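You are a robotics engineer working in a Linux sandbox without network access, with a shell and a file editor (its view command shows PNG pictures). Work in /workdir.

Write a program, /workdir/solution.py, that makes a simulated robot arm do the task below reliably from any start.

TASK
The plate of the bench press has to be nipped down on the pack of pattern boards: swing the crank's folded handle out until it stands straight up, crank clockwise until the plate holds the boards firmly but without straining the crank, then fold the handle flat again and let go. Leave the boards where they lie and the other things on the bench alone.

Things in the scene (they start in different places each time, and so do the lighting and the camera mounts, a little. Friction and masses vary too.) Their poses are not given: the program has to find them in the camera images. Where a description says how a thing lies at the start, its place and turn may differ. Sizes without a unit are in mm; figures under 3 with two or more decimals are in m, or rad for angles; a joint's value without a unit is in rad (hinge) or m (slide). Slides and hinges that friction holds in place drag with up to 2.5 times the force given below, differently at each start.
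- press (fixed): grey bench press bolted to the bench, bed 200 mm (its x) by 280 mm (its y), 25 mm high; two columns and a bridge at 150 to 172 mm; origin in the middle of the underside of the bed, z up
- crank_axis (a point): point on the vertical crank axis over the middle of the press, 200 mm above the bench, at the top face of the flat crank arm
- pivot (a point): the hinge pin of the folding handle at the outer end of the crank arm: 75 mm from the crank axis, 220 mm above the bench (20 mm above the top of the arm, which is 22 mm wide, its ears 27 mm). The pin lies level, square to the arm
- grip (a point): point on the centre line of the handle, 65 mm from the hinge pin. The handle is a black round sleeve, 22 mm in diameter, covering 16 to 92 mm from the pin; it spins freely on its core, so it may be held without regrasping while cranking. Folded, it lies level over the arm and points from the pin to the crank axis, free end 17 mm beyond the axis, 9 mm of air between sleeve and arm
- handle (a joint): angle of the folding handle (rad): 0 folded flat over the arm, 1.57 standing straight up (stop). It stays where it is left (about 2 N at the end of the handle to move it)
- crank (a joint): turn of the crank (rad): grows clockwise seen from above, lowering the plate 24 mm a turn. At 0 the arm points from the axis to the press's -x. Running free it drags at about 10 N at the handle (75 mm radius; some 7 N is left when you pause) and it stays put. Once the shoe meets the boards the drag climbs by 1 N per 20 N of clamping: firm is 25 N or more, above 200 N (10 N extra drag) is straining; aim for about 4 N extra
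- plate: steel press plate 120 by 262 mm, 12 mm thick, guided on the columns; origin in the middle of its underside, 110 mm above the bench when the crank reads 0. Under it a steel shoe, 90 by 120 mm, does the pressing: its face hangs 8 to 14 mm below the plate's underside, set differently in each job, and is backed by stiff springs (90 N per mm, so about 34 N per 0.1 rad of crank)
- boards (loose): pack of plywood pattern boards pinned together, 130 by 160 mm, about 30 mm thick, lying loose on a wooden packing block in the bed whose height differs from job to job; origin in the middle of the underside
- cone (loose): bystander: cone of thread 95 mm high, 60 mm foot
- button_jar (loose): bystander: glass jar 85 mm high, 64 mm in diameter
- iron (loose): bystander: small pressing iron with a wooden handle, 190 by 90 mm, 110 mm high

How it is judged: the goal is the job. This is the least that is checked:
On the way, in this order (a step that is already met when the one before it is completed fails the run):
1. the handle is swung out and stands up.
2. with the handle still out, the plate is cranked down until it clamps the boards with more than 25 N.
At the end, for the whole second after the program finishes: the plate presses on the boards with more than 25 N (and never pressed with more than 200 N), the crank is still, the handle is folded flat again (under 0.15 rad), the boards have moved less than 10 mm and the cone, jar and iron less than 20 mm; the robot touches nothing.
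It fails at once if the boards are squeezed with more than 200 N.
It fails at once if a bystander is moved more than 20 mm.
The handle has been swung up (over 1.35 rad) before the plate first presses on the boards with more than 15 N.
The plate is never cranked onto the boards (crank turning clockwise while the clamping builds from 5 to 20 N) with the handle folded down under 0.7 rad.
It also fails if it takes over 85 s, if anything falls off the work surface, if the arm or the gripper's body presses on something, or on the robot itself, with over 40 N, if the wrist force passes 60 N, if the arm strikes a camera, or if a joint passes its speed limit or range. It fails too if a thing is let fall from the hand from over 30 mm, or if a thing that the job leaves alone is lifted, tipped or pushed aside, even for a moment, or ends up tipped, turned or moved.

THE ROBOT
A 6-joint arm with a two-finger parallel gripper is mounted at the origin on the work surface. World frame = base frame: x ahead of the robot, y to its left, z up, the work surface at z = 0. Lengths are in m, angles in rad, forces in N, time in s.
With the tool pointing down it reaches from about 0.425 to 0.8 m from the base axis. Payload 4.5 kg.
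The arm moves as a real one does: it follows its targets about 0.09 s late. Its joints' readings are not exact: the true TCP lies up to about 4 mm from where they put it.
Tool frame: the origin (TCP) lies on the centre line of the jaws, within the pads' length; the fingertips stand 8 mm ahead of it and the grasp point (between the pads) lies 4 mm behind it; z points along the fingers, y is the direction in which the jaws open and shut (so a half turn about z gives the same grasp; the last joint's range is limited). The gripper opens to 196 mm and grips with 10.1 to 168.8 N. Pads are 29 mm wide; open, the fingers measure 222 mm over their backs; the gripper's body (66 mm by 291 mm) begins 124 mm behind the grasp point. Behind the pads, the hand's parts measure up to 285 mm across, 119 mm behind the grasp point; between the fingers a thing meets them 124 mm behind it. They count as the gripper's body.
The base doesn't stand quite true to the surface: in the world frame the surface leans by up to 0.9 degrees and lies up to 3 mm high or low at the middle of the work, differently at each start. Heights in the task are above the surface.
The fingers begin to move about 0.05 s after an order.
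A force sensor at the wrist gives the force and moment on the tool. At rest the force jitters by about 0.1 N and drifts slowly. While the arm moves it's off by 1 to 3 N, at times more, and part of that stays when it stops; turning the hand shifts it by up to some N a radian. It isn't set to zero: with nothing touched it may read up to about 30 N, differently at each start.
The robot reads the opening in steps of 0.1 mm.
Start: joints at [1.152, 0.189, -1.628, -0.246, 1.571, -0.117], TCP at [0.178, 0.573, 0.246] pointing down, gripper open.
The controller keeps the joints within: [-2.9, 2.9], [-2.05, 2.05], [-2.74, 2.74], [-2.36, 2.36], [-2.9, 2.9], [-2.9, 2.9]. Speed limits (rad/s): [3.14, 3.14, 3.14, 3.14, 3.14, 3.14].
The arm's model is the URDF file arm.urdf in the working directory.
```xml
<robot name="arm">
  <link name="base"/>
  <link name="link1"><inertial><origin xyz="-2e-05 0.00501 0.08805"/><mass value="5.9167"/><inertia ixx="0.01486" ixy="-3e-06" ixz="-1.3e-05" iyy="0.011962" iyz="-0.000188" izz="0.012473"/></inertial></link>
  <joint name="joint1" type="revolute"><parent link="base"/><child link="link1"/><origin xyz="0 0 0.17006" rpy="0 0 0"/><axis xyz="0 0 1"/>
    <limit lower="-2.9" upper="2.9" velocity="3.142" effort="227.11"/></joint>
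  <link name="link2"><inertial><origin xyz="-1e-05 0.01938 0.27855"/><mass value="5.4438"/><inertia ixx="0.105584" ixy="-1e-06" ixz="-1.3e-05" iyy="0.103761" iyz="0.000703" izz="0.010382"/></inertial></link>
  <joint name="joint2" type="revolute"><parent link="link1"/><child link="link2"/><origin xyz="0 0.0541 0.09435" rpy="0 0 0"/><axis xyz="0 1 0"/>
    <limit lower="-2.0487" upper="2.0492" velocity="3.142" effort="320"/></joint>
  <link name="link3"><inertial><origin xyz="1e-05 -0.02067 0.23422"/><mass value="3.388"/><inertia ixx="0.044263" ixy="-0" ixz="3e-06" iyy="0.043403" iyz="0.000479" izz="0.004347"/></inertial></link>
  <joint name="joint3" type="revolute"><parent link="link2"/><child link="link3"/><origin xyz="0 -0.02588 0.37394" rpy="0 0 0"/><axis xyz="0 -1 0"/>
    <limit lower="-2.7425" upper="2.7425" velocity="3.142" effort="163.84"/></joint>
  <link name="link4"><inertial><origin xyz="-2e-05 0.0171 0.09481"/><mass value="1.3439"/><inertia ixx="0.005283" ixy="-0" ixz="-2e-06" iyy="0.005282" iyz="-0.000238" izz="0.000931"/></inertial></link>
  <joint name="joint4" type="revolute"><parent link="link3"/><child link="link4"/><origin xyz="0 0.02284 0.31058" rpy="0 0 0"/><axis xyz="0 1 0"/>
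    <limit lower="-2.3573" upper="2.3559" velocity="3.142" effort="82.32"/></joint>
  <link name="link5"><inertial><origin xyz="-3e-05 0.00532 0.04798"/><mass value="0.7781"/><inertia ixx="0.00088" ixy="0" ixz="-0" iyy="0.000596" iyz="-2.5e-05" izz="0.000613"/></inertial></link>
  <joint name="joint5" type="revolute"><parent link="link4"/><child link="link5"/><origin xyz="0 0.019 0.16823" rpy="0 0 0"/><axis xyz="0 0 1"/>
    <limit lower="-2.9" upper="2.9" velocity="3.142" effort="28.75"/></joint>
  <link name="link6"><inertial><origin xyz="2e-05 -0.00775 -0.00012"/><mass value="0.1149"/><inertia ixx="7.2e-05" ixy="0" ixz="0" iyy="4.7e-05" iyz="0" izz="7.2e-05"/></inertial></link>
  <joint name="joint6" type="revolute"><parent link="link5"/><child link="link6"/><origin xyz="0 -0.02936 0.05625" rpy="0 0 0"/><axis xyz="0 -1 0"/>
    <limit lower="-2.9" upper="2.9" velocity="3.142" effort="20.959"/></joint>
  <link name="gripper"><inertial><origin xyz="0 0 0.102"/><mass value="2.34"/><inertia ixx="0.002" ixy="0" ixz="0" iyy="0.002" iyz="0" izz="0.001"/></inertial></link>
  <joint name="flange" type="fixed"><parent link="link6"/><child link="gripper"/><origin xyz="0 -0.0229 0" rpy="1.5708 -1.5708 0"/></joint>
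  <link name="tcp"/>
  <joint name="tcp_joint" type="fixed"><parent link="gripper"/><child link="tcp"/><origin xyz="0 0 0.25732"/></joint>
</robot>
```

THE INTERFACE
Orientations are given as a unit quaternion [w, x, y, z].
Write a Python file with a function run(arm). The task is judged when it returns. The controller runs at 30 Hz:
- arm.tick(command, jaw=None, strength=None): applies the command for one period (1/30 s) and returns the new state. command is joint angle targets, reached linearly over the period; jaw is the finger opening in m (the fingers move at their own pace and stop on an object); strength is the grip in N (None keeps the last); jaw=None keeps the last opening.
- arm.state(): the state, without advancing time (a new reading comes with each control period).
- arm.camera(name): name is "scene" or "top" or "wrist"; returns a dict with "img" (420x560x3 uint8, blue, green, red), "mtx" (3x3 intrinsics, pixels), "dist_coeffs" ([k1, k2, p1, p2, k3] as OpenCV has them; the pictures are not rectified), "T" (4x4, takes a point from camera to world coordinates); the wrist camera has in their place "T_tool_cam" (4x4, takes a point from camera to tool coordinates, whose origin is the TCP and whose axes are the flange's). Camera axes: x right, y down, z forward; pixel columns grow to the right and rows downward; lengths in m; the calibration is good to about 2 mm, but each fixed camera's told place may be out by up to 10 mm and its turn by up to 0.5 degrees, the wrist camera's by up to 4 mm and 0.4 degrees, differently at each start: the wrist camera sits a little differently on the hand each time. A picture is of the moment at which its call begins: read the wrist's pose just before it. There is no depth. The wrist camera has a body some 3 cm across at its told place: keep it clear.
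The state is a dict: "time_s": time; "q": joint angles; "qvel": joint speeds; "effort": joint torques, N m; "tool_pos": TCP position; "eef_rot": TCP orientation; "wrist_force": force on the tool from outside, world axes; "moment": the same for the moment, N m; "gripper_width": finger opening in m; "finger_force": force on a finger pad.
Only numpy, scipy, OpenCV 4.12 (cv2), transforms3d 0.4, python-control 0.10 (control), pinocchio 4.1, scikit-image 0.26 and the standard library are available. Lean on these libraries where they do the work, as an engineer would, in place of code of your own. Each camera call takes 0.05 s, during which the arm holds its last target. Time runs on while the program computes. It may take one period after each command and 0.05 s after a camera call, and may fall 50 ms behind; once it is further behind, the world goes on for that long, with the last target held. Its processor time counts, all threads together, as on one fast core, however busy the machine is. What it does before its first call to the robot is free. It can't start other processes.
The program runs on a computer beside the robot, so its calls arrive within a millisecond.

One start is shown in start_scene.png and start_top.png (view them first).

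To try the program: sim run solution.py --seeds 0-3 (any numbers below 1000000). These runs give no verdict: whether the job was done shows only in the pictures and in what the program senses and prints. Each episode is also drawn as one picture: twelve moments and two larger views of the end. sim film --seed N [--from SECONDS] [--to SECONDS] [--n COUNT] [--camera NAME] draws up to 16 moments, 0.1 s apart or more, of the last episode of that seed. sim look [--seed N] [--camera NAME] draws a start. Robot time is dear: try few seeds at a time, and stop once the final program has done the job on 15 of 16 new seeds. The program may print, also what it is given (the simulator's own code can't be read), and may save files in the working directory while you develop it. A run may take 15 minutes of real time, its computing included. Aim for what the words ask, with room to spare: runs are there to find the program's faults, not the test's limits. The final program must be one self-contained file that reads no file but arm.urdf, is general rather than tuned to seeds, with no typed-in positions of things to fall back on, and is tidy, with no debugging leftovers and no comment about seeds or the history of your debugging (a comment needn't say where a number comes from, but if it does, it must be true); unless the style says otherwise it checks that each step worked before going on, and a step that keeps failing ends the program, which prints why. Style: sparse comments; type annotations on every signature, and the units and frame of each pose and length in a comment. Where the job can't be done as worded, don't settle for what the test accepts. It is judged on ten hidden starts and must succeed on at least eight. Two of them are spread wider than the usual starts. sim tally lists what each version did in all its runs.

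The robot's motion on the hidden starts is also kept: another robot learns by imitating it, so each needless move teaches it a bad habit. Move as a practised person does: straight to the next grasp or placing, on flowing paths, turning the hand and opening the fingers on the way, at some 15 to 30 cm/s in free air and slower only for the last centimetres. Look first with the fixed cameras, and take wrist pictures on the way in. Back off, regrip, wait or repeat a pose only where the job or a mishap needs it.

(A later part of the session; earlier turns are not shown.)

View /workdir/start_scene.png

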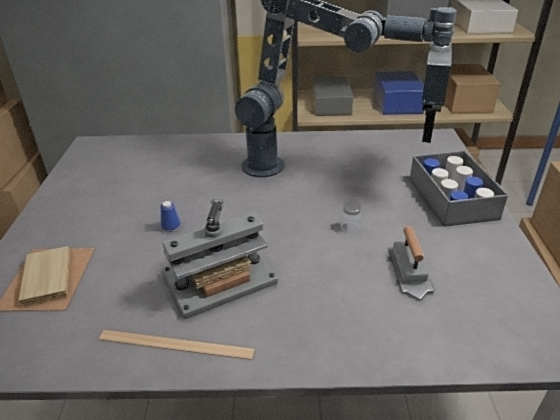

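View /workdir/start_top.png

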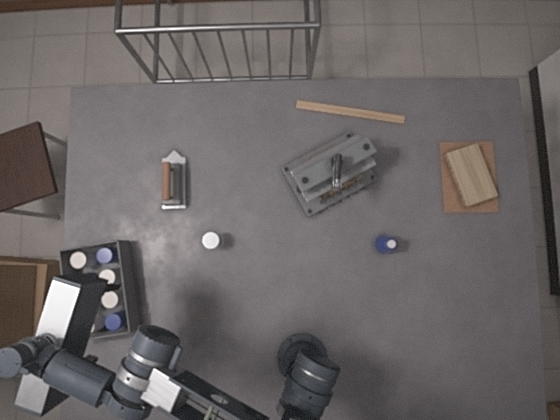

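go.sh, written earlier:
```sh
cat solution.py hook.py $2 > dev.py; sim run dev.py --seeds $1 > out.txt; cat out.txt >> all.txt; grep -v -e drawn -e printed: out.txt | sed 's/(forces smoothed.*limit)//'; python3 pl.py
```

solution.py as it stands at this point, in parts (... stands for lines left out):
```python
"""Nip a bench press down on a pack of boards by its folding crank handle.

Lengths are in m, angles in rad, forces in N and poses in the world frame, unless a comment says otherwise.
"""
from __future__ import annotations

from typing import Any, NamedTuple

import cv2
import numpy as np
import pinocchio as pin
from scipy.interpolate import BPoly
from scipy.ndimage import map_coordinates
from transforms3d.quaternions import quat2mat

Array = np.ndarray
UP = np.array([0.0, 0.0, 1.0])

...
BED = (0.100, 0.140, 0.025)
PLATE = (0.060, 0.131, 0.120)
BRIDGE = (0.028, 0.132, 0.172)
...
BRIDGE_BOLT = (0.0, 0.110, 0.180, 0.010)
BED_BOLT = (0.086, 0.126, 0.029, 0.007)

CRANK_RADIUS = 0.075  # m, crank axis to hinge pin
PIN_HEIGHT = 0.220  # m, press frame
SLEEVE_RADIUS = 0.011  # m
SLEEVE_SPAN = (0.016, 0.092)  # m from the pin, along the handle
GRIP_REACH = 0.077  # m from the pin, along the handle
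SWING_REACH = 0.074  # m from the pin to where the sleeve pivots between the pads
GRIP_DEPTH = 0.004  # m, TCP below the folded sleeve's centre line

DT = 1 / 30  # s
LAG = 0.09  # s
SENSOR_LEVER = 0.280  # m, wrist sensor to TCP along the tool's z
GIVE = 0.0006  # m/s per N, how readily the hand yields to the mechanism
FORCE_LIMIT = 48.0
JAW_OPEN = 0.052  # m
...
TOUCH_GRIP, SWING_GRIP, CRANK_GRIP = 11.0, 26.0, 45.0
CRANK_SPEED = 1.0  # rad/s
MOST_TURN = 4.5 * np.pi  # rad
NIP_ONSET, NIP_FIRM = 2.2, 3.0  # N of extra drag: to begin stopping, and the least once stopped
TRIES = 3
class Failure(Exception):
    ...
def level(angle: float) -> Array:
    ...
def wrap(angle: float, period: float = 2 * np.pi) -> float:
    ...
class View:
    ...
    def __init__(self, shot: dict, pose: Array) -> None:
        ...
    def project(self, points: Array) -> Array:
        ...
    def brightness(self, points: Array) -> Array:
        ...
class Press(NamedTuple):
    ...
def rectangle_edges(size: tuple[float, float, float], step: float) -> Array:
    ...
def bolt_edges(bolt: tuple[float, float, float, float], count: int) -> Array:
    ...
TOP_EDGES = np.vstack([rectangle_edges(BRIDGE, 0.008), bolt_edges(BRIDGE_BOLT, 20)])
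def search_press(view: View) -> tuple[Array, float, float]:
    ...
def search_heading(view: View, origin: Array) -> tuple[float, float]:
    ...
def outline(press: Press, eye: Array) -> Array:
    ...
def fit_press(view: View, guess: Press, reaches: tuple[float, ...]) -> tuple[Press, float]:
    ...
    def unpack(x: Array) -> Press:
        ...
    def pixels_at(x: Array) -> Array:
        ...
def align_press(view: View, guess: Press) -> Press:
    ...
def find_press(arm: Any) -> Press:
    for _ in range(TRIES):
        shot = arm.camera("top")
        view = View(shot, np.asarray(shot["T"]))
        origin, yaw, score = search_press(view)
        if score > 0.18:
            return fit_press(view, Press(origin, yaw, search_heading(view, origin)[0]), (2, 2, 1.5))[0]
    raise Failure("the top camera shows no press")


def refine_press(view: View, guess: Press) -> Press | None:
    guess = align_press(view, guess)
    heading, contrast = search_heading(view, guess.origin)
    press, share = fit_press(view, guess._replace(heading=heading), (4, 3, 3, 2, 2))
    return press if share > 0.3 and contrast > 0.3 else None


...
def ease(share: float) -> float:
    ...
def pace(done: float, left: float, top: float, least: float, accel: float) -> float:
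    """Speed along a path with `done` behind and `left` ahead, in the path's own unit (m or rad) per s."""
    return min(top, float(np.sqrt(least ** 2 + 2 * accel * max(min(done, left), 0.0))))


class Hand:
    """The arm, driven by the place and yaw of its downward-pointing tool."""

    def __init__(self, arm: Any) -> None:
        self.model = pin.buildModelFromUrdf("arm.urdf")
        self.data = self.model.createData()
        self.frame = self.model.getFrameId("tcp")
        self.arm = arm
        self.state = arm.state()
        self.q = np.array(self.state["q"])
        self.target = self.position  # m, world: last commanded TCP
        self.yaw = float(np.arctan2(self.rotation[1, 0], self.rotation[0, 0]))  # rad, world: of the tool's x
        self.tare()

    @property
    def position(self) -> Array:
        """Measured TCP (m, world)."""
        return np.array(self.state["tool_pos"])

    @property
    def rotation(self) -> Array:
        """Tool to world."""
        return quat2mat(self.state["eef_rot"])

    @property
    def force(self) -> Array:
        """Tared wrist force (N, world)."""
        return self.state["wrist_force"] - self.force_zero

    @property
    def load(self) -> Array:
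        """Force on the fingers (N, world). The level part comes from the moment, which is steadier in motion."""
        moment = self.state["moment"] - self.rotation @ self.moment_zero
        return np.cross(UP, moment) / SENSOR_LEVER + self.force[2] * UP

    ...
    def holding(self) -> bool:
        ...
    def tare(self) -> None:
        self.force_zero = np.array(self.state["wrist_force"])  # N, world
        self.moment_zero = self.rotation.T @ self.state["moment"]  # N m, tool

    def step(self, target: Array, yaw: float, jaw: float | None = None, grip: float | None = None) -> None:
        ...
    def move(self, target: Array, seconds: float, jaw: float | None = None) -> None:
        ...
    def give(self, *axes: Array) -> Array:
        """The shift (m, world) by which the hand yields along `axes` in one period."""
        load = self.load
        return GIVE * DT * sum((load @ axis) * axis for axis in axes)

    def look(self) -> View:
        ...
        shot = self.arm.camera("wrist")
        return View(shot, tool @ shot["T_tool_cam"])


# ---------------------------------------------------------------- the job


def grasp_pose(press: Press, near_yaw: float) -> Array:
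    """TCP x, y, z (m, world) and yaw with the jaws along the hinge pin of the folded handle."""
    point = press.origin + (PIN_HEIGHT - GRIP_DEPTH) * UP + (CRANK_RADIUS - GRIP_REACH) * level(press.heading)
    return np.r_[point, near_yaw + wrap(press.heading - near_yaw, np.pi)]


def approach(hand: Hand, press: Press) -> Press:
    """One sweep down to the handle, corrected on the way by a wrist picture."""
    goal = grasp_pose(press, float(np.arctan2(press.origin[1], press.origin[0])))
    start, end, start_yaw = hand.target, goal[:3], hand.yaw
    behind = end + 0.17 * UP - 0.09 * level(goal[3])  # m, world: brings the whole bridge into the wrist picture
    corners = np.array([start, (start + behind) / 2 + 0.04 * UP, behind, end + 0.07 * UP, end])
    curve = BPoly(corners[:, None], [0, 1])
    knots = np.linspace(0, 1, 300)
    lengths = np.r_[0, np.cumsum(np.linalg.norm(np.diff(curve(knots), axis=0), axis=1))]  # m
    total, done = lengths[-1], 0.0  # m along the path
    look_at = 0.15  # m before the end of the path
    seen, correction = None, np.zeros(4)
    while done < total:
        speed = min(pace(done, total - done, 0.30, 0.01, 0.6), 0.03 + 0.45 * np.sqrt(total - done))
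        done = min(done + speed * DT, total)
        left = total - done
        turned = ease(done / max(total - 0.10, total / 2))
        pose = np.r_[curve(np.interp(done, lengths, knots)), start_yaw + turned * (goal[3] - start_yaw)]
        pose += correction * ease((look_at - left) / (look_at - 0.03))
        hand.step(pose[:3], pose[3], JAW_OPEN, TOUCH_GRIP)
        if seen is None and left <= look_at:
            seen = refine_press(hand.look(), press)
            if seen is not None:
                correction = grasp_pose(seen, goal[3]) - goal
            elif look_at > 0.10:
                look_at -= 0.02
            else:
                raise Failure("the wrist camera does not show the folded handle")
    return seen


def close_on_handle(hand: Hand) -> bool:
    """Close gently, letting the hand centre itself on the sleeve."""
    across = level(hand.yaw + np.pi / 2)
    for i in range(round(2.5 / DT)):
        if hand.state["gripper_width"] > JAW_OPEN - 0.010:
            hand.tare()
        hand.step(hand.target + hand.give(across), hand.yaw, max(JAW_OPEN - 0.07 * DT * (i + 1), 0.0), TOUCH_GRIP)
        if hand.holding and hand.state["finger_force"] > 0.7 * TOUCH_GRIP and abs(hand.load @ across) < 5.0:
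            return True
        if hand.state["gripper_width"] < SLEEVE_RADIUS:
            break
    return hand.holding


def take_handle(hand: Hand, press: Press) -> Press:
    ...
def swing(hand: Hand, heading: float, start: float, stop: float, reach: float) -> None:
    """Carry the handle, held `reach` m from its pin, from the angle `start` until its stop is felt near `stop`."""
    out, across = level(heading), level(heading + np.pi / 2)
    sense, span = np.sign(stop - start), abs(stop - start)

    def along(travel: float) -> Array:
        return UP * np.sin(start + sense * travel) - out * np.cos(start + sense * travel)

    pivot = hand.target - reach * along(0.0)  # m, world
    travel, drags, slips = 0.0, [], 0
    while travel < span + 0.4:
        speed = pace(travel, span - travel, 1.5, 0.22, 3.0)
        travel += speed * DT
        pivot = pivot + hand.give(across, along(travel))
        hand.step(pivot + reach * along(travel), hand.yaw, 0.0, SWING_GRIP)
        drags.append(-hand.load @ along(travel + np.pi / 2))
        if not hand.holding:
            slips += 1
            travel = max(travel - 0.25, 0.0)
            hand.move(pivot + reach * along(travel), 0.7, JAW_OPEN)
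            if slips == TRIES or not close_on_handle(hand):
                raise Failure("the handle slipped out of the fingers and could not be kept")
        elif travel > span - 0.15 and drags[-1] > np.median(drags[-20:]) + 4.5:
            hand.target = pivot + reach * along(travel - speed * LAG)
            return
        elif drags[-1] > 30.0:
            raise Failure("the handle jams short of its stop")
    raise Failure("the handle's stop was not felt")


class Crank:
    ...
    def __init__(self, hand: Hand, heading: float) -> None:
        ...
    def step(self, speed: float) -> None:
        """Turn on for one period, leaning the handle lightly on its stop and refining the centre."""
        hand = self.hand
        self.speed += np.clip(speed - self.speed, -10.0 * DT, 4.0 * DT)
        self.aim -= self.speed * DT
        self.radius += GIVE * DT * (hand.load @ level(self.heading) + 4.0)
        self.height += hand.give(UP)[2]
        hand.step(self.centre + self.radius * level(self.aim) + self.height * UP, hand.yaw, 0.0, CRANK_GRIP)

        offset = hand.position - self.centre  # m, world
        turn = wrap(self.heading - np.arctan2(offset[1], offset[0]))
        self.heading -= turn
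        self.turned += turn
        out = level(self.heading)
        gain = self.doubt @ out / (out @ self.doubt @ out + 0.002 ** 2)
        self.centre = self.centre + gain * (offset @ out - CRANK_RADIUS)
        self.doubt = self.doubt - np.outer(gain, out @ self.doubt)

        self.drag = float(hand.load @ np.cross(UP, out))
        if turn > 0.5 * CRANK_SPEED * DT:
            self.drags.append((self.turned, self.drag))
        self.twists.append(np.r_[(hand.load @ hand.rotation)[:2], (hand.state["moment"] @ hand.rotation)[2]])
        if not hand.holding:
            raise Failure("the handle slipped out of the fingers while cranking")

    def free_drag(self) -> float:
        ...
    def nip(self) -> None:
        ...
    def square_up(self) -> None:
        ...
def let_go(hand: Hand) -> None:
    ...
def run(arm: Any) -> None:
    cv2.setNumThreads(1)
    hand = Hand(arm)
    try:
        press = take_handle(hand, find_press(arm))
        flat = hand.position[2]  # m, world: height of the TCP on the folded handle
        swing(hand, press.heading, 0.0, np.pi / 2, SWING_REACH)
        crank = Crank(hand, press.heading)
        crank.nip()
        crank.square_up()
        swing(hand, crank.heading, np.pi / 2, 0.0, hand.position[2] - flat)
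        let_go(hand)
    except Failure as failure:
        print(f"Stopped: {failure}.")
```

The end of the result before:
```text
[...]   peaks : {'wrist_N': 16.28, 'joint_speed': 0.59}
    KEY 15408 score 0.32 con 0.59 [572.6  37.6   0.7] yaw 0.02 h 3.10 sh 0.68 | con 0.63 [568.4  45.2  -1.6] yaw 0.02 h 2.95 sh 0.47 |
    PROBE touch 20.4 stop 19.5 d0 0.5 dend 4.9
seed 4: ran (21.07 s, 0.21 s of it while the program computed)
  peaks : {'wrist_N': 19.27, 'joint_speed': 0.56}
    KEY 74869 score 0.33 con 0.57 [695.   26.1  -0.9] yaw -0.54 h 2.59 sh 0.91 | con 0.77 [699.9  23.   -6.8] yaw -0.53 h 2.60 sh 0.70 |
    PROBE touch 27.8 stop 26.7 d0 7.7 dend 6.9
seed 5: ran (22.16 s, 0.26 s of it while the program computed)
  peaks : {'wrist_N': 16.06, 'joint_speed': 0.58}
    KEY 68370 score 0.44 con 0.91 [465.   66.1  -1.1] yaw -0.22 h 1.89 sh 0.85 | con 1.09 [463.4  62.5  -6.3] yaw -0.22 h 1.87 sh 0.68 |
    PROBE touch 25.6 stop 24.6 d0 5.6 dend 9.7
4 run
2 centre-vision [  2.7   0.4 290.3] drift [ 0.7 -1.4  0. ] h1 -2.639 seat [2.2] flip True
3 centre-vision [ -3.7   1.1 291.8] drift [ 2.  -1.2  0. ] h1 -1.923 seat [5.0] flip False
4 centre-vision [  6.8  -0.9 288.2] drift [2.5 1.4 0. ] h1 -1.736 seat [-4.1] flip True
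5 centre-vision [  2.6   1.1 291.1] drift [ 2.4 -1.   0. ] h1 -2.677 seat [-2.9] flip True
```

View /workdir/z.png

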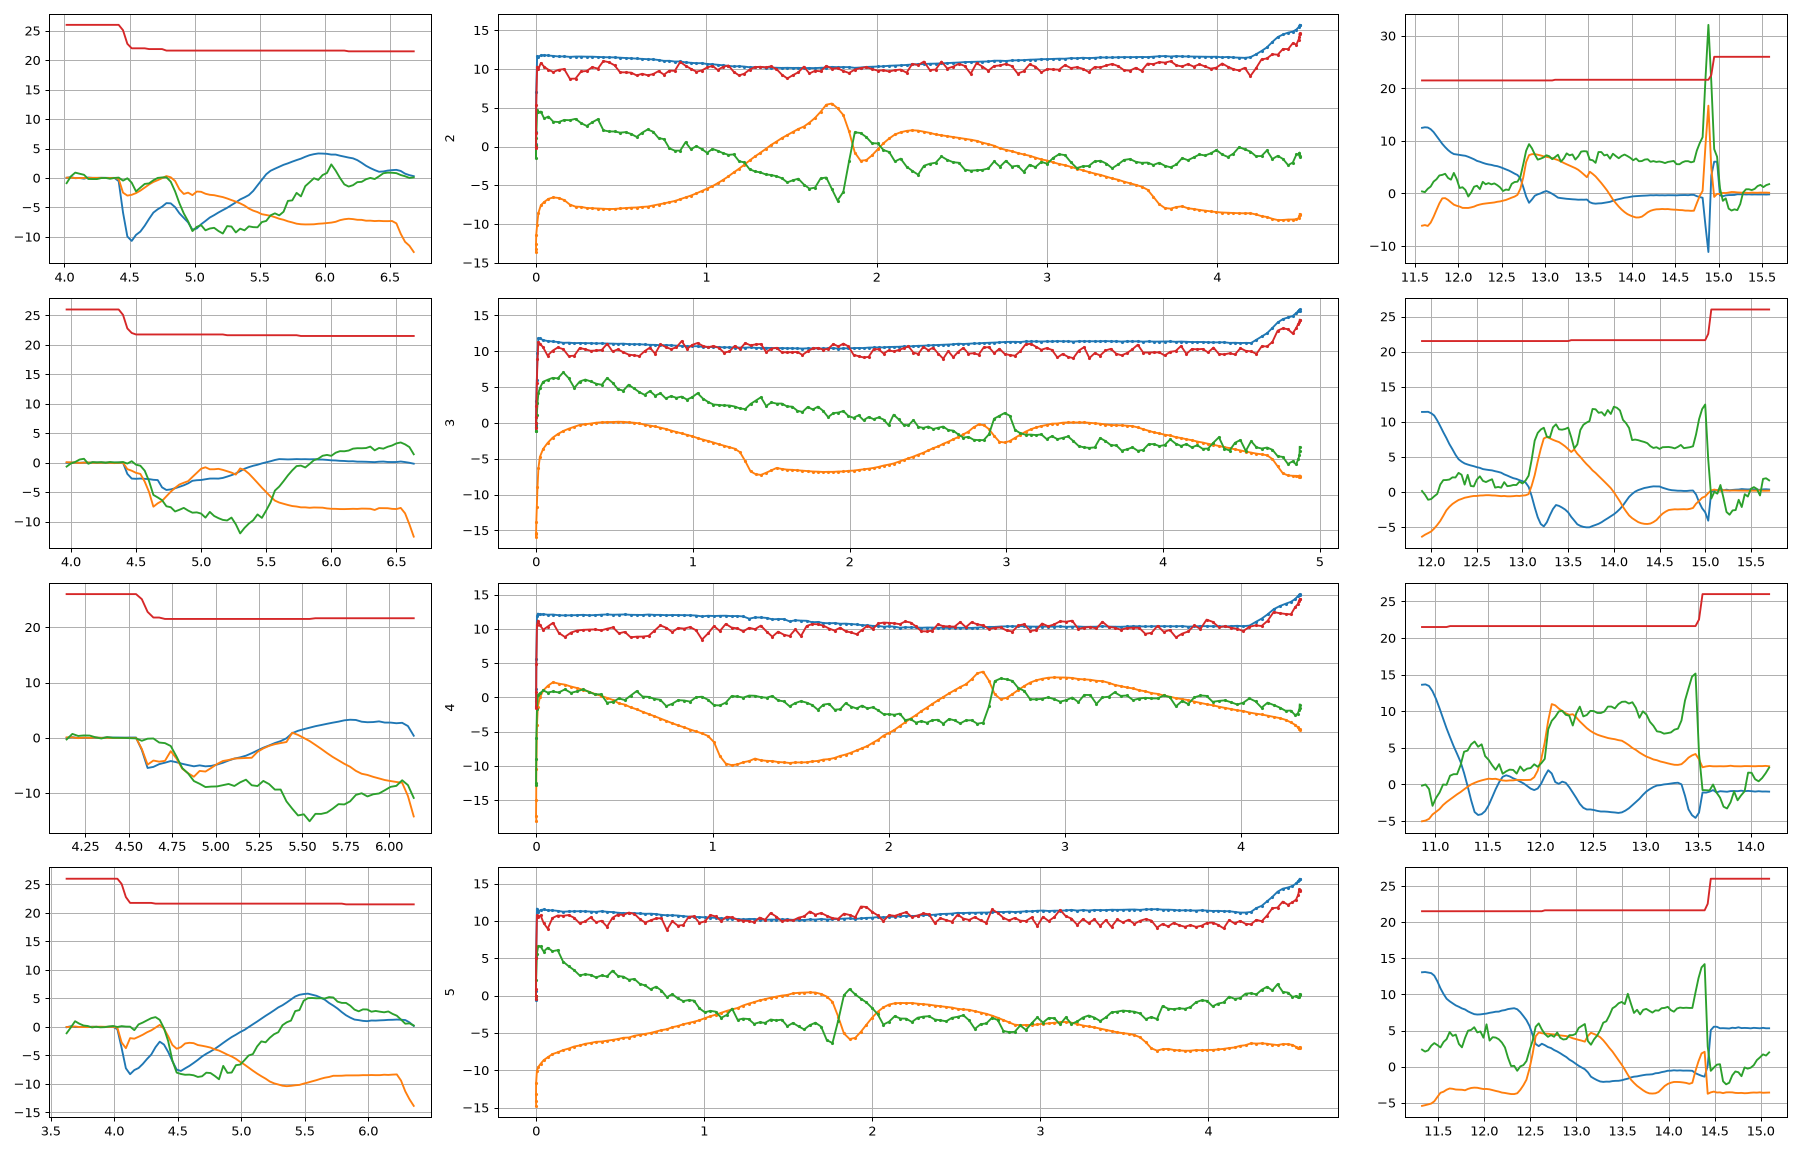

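```bash
cd /workdir; python3 - <<'E'
import pickle,numpy as np
from solution import *
np.set_printoptions(precision=2,suppress=True,linewidth=200)
for k in (39450,15408,74869,68370,63091,88137):
    L=pickle.load(open(f'data/run_{k}.pkl','rb'))['log'];A=[l for l in L if l['tag']=='approach'];print(k)
    for l in A[::20]+[L[len(A)+4]]+([L[-17],L[-1]] if L[-1]['tag']=='let_go' else []):
        R=quat2mat(l['eef_rot']);print(' ',l['tag'][:5],round(l['yaw'],2),l['q'][[0,5]],'M',l['moment'],R.T@l['moment'],'F',l['wrist_force'])
E
```

```text
39450
  appro 1.27 [ 1.15 -0.12] M [ 0.21  0.37 -0.1 ] [0.41 0.09 0.1 ] F [ -0.6   -6.91 -26.57]
  appro 1.03 [ 1.   -0.11] M [ 0.28  0.34 -0.1 ] [0.43 0.1  0.1 ] F [ -0.72  -7.96 -25.37]
  appro 0.01 [0.63 0.48] M [ 0.45  0.02 -0.02] [0.45 0.04 0.02] F [ -0.83  -7.97 -27.23]
  appro -0.98 [0.26 1.16] M [ 0.25 -0.35  0.07] [ 0.43  0.03 -0.07] F [ -3.05  -6.28 -26.12]
  appro -1.29 [0.03 1.31] M [ 0.1  -0.42  0.1 ] [ 0.43  0.03 -0.1 ] F [ -0.34  -6.7  -26.44]
  appro -1.3 [-0.05  1.25] M [ 0.08 -0.4   0.1 ] [ 0.4   0.03 -0.1 ] F [ -1.91  -6.37 -26.24]
  close -1.3 [-0.05  1.24] M [ 0.13 -0.4   0.1 ] [ 0.42 -0.01 -0.1 ] F [ -1.1  -6.9 -26.1]
  let_g -2.64 [-0.05  2.59] M [-0.23 -0.11  0.06] [ 0.25  0.01 -0.06] F [ -1.17  -5.93 -27.68]
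  let_g -2.64 [-0.05  2.59] M [-0.32 -0.15  0.05] [ 0.35  0.02 -0.05] F [ -1.11  -6.5  -24.49]
15408
  appro 1.27 [ 1.15 -0.12] M [-0.   -0.11 -0.06] [-0.11  0.03  0.06] F [ 8.57 -0.03  0.7 ]
  appro 1.14 [ 1.01 -0.17] M [ 0.   -0.1  -0.08] [-0.09  0.04  0.08] F [ 8.24  0.88 -1.86]
  appro 0.61 [ 0.63 -0.05] M [-0.03 -0.09 -0.04] [-0.08  0.04  0.04] F [10.53 -0.96  2.43]
  appro 0.1 [0.22 0.07] M [-0.05 -0.09 -0.  ] [-0.06  0.08  0.  ] F [7.58 0.36 2.56]
  appro -0.11 [-0.01  0.08] M [-0.06 -0.14  0.02] [-0.05  0.14 -0.02] F [ 6.63 -1.14  0.24]
  appro -0.19 [-0.04  0.15] M [-0.01 -0.12  0.03] [ 0.01  0.12 -0.03] F [ 9.43 -0.32  1.03]
  close -0.19 [-0.04  0.15] M [-0.01 -0.09  0.02] [ 0.01  0.09 -0.02] F [ 8.48 -0.46  0.67]
  let_g 1.22 [-0.05 -1.27] M [-0.01 -0.13 -0.07] [-0.12  0.04  0.07] F [ 9.24 -0.08  1.49]
  let_g 1.22 [-0.05 -1.27] M [-0.   -0.09 -0.06] [-0.09  0.03  0.06] F [10.06 -0.84  2.15]
74869
  appro 1.27 [ 1.15 -0.12] M [ 0.03  0.68 -0.24] [ 0.65 -0.18  0.24] F [-21.45  -1.78  -6.89]
  appro 1.13 [ 1.   -0.18] M [ 0.03  0.68 -0.24] [ 0.64 -0.23  0.24] F [-21.01  -1.64  -9.26]
  appro 0.5 [0.63 0.04] M [ 0.02  0.64 -0.22] [ 0.37 -0.52  0.22] F [-21.84  -2.82  -6.29]
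  appro -0.21 [0.27 0.41] M [-0.03  0.59 -0.1 ] [-0.11 -0.58  0.1 ] F [-20.92  -0.16  -6.51]
  appro -0.54 [0.03 0.56] M [-0.12  0.6  -0.01] [-0.4  -0.46  0.01] F [-21.13  -0.96  -8.34]
  appro -0.54 [-0.06  0.49] M [-0.07  0.53 -0.01] [-0.33 -0.42  0.01] F [-21.64  -1.5   -7.29]
  close -0.54 [-0.07  0.48] M [-0.02  0.58 -0.01] [-0.32 -0.49  0.01] F [-20.82  -1.05  -6.6 ]
  let_g -1.74 [-0.08  1.65] M [-0.1   0.57  0.22] [-0.54  0.19 -0.22] F [-20.45  -0.62  -6.53]
  let_g -1.74 [-0.08  1.65] M [-0.09  0.63  0.22] [-0.6   0.19 -0.22] F [-20.03  -0.72  -4.21]
68370
  appro 1.27 [ 1.15 -0.12] M [-1.29 -0.43  0.9 ] [-0.79 -1.1  -0.9 ] F [  4.33 -21.76  -4.15]
  appro 0.95 [ 1.01 -0.04] M [-1.3  -0.44  0.9 ] [-1.03 -0.91 -0.9 ] F [  1.24 -19.57  -1.46]
  appro -0.3 [0.64 0.77] M [-1.52 -0.37  0.23] [-1.45  0.58 -0.23] F [  6.07 -20.78  -4.64]
  appro -1.16 [0.25 1.35] M [-1.57 -0.2  -0.61] [-0.53  1.49  0.61] F [  3.79 -22.52  -3.69]
  appro -1.27 [0.02 1.29] M [-1.58 -0.2  -0.73] [-0.27  1.58  0.73] F [  5.27 -23.72  -4.32]
  close -1.27 [-0.02  1.25] M [-1.52 -0.16 -0.73] [-0.29  1.5   0.73] F [  4.79 -22.64  -4.41]
  let_g -2.68 [-0.01  2.66] M [-1.3  -0.08 -0.73] [1.2  0.51 0.72] F [  4.43 -22.78  -3.91]
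  let_g -2.68 [-0.01  2.66] M [-1.3  -0.08 -0.73] [1.2  0.51 0.73] F [  4.3  -21.14  -2.27]
63091
  appro 1.27 [ 1.15 -0.12] M [ 0.46 -0.58 -0.21] [-0.42  0.61  0.21] F [  9.5   18.26 -31.02]
  appro 1.18 [ 1.02 -0.19] M [ 0.47 -0.55 -0.2 ] [-0.35  0.63  0.2 ] F [ 11.71  19.94 -31.  ]
  appro 0.76 [ 0.64 -0.18] M [ 0.35 -0.47 -0.18] [-0.11  0.57  0.18] F [  9.8   17.79 -31.84]
  appro 0.25 [ 0.14 -0.17] M [ 0.31 -0.32 -0.1 ] [0.19 0.4  0.1 ] F [  9.25  18.58 -31.17]
  appro -0.05 [-0.23 -0.19] M [ 0.28 -0.23 -0.04] [0.29 0.22 0.04] F [  9.88  15.78 -28.55]
  appro -0.07 [-0.36 -0.29] M [ 0.28 -0.22 -0.03] [0.29 0.2  0.03] F [ 10.    16.68 -31.16]
  close -0.07 [-0.38 -0.31] M [ 0.32 -0.21 -0.03] [0.33 0.19 0.03] F [ 10.29  17.92 -30.88]
88137
  appro 1.27 [ 1.15 -0.12] M [-0.2   0.06 -0.21] [-0.   -0.21  0.21] F [  2.94 -17.52  -7.89]
  appro 1.03 [ 1.   -0.11] M [-0.18  0.11 -0.23] [ 0.01 -0.21  0.23] F [  1.79 -18.06  -7.09]
  appro 0.13 [0.64 0.41] M [-0.13  0.14 -0.29] [-0.1  -0.16  0.29] F [ -0.02 -16.56  -7.04]
  appro -0.4 [0.35 0.74] M [-0.04  0.11 -0.21] [-0.08 -0.09  0.21] F [  2.7  -16.94  -8.18]
  appro -0.46 [0.23 0.69] M [-0.04  0.04 -0.19] [-0.05 -0.02  0.19] F [  2.07 -18.31  -8.93]
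  close -0.46 [0.22 0.68] M [ 0.01  0.11 -0.18] [-0.04 -0.1   0.18] F [  2.09 -17.15  -8.11]
```

```bash
cd /workdir; python3 - <<'E'
s=open('solution.py').read()
def rep(a,b):
    global s
    assert a in s,a
    s=s.replace(a,b)
rep('''    @property
    def load(self)''','''    @property
    def moment(self) -> Array:
        """Tared wrist moment (N m, world)."""
        return self.state["moment"] - self.moment_zero

    @property
    def load(self)''')
rep('''        moment = self.state["moment"] - self.rotation @ self.moment_zero
        return np.cross(UP, moment)''','''        return np.cross(UP, self.moment)''')
rep('''self.rotation.T @ self.state["moment"]  # N m, tool''','''np.array(self.state["moment"])  # N m, world''')
rep('''(hand.state["moment"] @ hand.rotation)''','(hand.moment @ hand.rotation)')
rep("        load = self.load\n","        load = (self.load + self.force) / 2  # the two zeros shift independently as the hand turns\n")
rep("GRIP_REACH = 0.077","GRIP_REACH = 0.082");rep("SWING_REACH = 0.074","SWING_REACH = 0.076")
rep("pace(travel, span - travel, 1.5, 0.22, 3.0)","pace(travel, span - 0.04 - travel, 1.6, 0.2, 3.0)")
rep('''            return fit_press(view, Press(origin, yaw, search_heading(view, origin)[0]), (2, 2, 1.5))[0]
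''','''            coarse = Press(origin, yaw, search_heading(view, origin)[0])
            return fit_press(view, coarse, (2, 2, 1.5))[0]._replace(heading=coarse.heading)
''')
rep("        done = min(done + speed * DT, total)","        done = min(done + speed * DT / max(1.0, abs(correction[3]) / 0.6), total)")
rep('''        print(f"Stopped: {failure}.")
''','''        print(f"Stopped: {failure}.")
        if hand.state["gripper_width"] < JAW_OPEN + 0.005:
            for _ in range(6):
                arm.tick(hand.state["q"], JAW_OPEN)
            with suppress(Failure):
                let_go(hand)
''')
rep("from typing","from contextlib import suppress\nfrom typing")
open('solution.py','w').write(s)
E
python3 -m pyflakes solution.py; sh go.sh 5-8 probe.py
```

View /workdir/z.png

```text
seed 5: ran (22.63 s, 0.3 s of it while the program computed)
  peaks : {'wrist_N': 15.43, 'joint_speed': 0.59}
    KEY 68370 score 0.44 con 0.91 [465.   66.1  -1.1] yaw -0.22 h 1.89 sh 0.85 | con 1.11 [463.5  62.6  -6.2] yaw -0.22 h 1.87 sh 0.65 |
    PROBE touch 25.1 stop 24.3 d0 5.3 dend 7.2
seed 6: ran (23.62 s, 0.28 s of it while the program computed)
  peaks : {'wrist_N': 16.96, 'joint_speed': 0.54}
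    KEY 54578 score 0.41 con 0.70 [523.1 -55.8   0.6] yaw 0.16 h -3.10 sh 0.91 | con 1.14 [521.7 -56.1  -0.7] yaw 0.15 h -3.08 sh 0.58 |
    PROBE touch 23.1 stop 21.6 d0 2.6 dend 7.2
seed 7: ran (24.72 s, 0.32 s of it while the program computed)
  peaks : {'wrist_N': 15.26, 'joint_speed': 0.27}
    KEY 16903 score 0.37 con 0.55 [512.2 -32.9  -0.3] yaw -0.71 h 2.38 sh 0.80 | con 0.70 [508.9 -30.2  -1.1] yaw -0.71 h 2.40 sh 0.66 |
    PROBE touch 21.8 stop 20.6 d0 1.6 dend 7.5
seed 8: ran (31.31 s, 0.33 s of it while the program computed)
  peaks : {'wrist_N': 15.89, 'joint_speed': 0.39}
    KEY 27326 score 0.40 con 0.93 [486.4  12.9   0.2] yaw -0.03 h -2.28 sh 0.89 | con 0.48 [482.7  16.6  -0.2] yaw -0.04 h -3.17 sh 0.48 | con 1.08 [482.1  18.9  -0.3] yaw -0.04 h -2.27 sh 0.66 |
    PROBE touch 20.1 stop 19.0 d0 -0.0 dend 2.6
4 run
5 centre-vision [  3.2  -1.2 293.7] drift [ 2.3 -1.1  0. ] h1 -2.676 seat [-5.6] flip True
6 centre-vision [  5.7   1.9 292.4] drift [ 2.7 -1.1  0. ] h1 -1.938 seat [1.2] flip False
7 centre-vision [ -0.6  -0.7 294. ] drift [ 1.3 -1.3  0. ] h1 2.676 seat [1.9] flip False
8 centre-vision [  0.6  -3.9 295.2] drift [2.3 0.8 0. ] h1 -2.149 seat [7.4] flip False
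```

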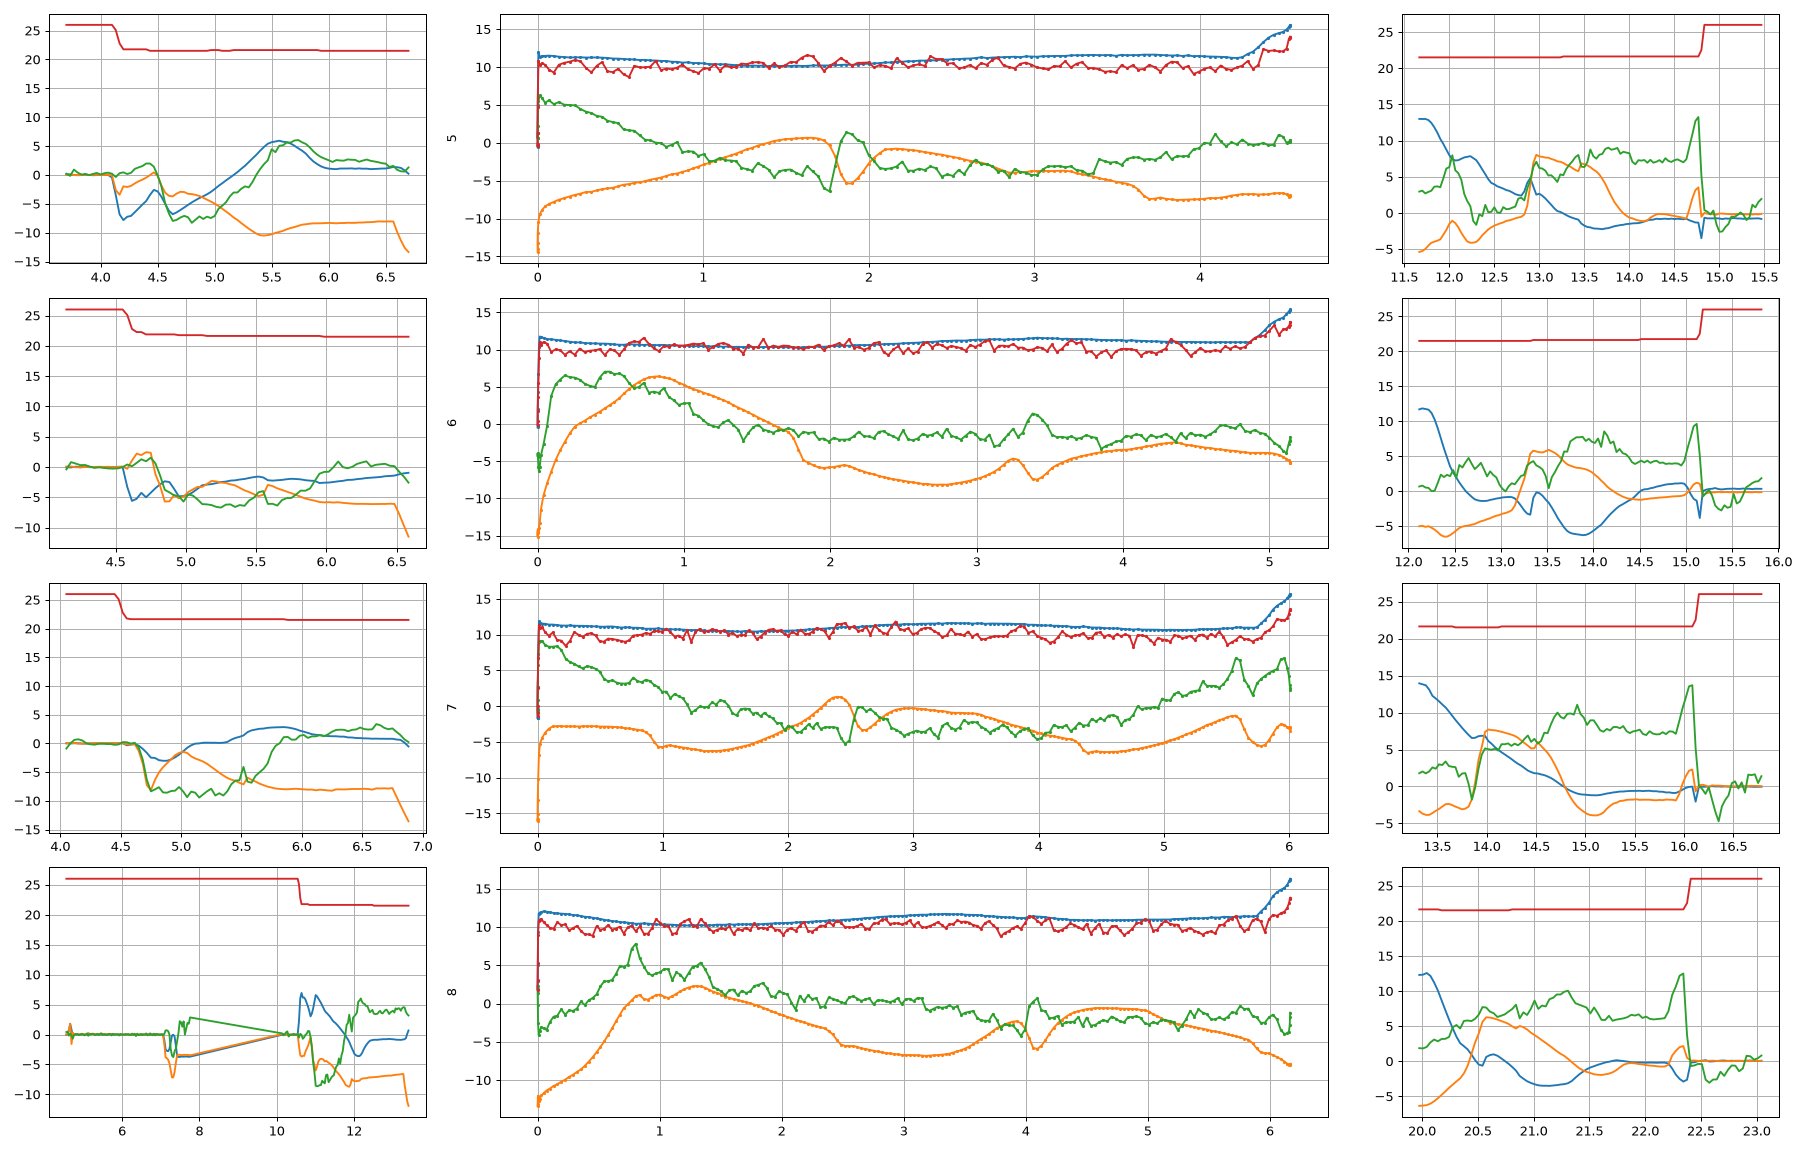

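```bash
cd /workdir; python3 -c "
import pickle,cv2,numpy as np
D=pickle.load(open('data/run_27326.pkl','rb'));cv2.imwrite('z.png',np.hstack([s['img'] for s in D['shots']]))"
```

View /workdir/z.png

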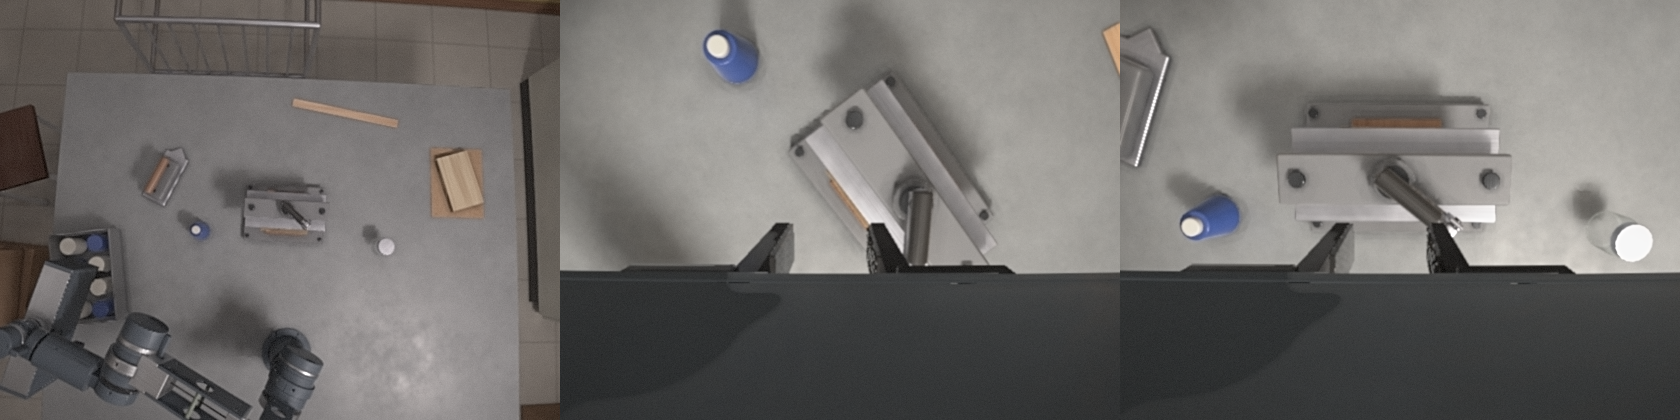

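```bash
cd /workdir; python3 - <<'E'
s=open('solution.py').read()
def rep(a,b):
    global s
    assert a in s,a
    s=s.replace(a,b)
i=s.index("def grasp_pose");j=s.index("def close_on_handle")
s=s[:i]+'''def grasp_pose(press: Press, near_yaw: float) -> Array:
    """TCP x, y, z (m, world) and yaw with the jaws along the hinge pin of the folded handle."""
    origin = press.origin * [1.0, 1.0, 0.5]  # m, world: the seen height and the bench's nominal one count alike
    point = origin + (PIN_HEIGHT - GRIP_DEPTH) * UP + (CRANK_RADIUS - GRIP_REACH) * level(press.heading)
    return np.r_[point, near_yaw + wrap(press.heading - near_yaw, np.pi)]


def plan_sweep(start: Array, end: Array, yaw: float) -> tuple[CubicSpline, float]:
    """TCP path (m, world) by distance along it, and how far (m) before its end the wrist sees the whole handle."""
    side = level(yaw + np.pi / 2)
    aside = 0.05 * (start - end) @ side / np.linalg.norm(start - end)  # m
    viewpoint = end + 0.12 * UP - 0.075 * level(yaw) + aside * side  # m, world
    stations = np.array([start, viewpoint, end])
    knots = np.r_[0, np.cumsum(np.sqrt(np.linalg.norm(np.diff(stations, axis=0), axis=1)))]
    samples = np.linspace(0, knots[-1], 300)
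    points = CubicSpline(knots, stations, bc_type=("natural", (1, -0.5 * UP)))(samples)
    lengths = np.r_[0, np.cumsum(np.linalg.norm(np.diff(points, axis=0), axis=1))]  # m
    return CubicSpline(lengths, points), float(lengths[-1] - np.interp(knots[1], samples, lengths))


def approach(hand: Hand, press: Press) -> Press:
    """One sweep down to the handle, corrected on the way by a wrist picture."""
    goal, start_yaw = grasp_pose(press, float(np.arctan2(press.origin[1], press.origin[0]))), hand.yaw
    path, look_at = plan_sweep(hand.target, goal[:3], goal[3])
    done, total, turned_by = 0.0, path.x[-1], path.x[-1] - 0.11  # m along the path
    seen, correction = None, np.zeros(4)
    while done < total:
        speed = min(pace(done, total - done, 0.30, 0.01, 0.6), 0.03 + 0.42 * np.sqrt(total - done))
        done = min(done + speed * DT / max(1.0, abs(correction[3]) / 0.6), total)
        left = total - done
        pose = np.r_[path(done), start_yaw + ease(done / turned_by) * (goal[3] - start_yaw)]
        pose += correction * ease((look_at - left) / (look_at - 0.03))
        hand.step(pose[:3], pose[3], JAW_OPEN, TOUCH_GRIP)
        if seen is None and left <= look_at:
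            seen = refine_press(hand.look(), press)
            if seen is not None:
                correction = grasp_pose(seen, goal[3]) - goal
            elif look_at > 0.10:
                look_at -= 0.02
            else:
                raise Failure("the wrist camera does not show the folded handle")
    return seen


'''+s[j:]
rep("import BPoly","import CubicSpline");rep("GRIP_DEPTH = 0.004","GRIP_DEPTH = 0.0065");rep("round(2.5 / DT)","round(1.8 / DT)")
rep('''    return press if share > 0.3 and contrast > 0.3 else None''','''    agrees = abs(wrap(heading - guess.heading)) < 0.4
    return press if share > 0.3 and contrast > (0.3 if agrees else 0.6) else None''')
open('solution.py','w').write(s)
E
python3 -m pyflakes solution.py; python3 - <<'E'
import solution as S, numpy as np, pickle, matplotlib.pyplot as P
st=pickle.load(open('data/cap_15408.pkl','rb'))['state']
class A:
    def state(s):return st
    def tick(s,q,*a):s.q.append(q);return st
S.refine_press=lambda v,p:p;S.Hand.look=lambda s:None
f,a=P.subplots(1,3,figsize=(18,7))
for o in([.45,0,0],[.72,-.1,0],[.5,.3,0]):
  for h in(1.7,2.5,3.3,4.1,4.6,.3):
    arm=A();arm.q=[];H=S.Hand(arm);p=S.Press(np.array(o),0,h);g=S.grasp_pose(p,np.arctan2(o[1],o[0]));c,l=S.plan_sweep(H.target,g[:3],g[3]);X=c(c.x);S.approach(H,p)
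    a[0].plot(X[:,0],X[:,1]);a[1].plot(c.x-c.x[-1],X[:,2]);a[2].plot((X-g[:3])@S.level(g[3]+np.pi/2),X[:,2]-g[2]);print(h,round(l,3),len(arm.q),np.abs(np.diff(arm.q,axis=0)).max().round(3)*30,end=' | ')
a[0].axis('equal');a[2].set_xlim(-.1,.1);a[2].grid();P.savefig('z.png',dpi=70)
E
```

View /workdir/z.png

```text
1.7 0.154 108 1.2899999999999998 | 2.5 0.156 108 0.72 | 3.3 0.162 110 0.8099999999999999 | 4.1 0.159 117 0.9299999999999999 | 4.6 0.151 120 0.99 | 0.3 0.163 111 0.87 | 1.7 0.156 131 0.8999999999999999 | 2.5 0.154 131 0.6 | 3.3 0.161 132 0.63 | 4.1 0.161 137 0.69 | 4.6 0.159 130 1.05 | 0.3 0.162 132 0.6599999999999999 | 1.7 0.153 99 0.96 | 2.5 0.153 87 1.41 | 3.3 0.159 88 0.6 | 4.1 0.162 92 0.5399999999999999 | 4.6 0.157 96 0.75 | 0.3 0.16 87 0.51 |
```

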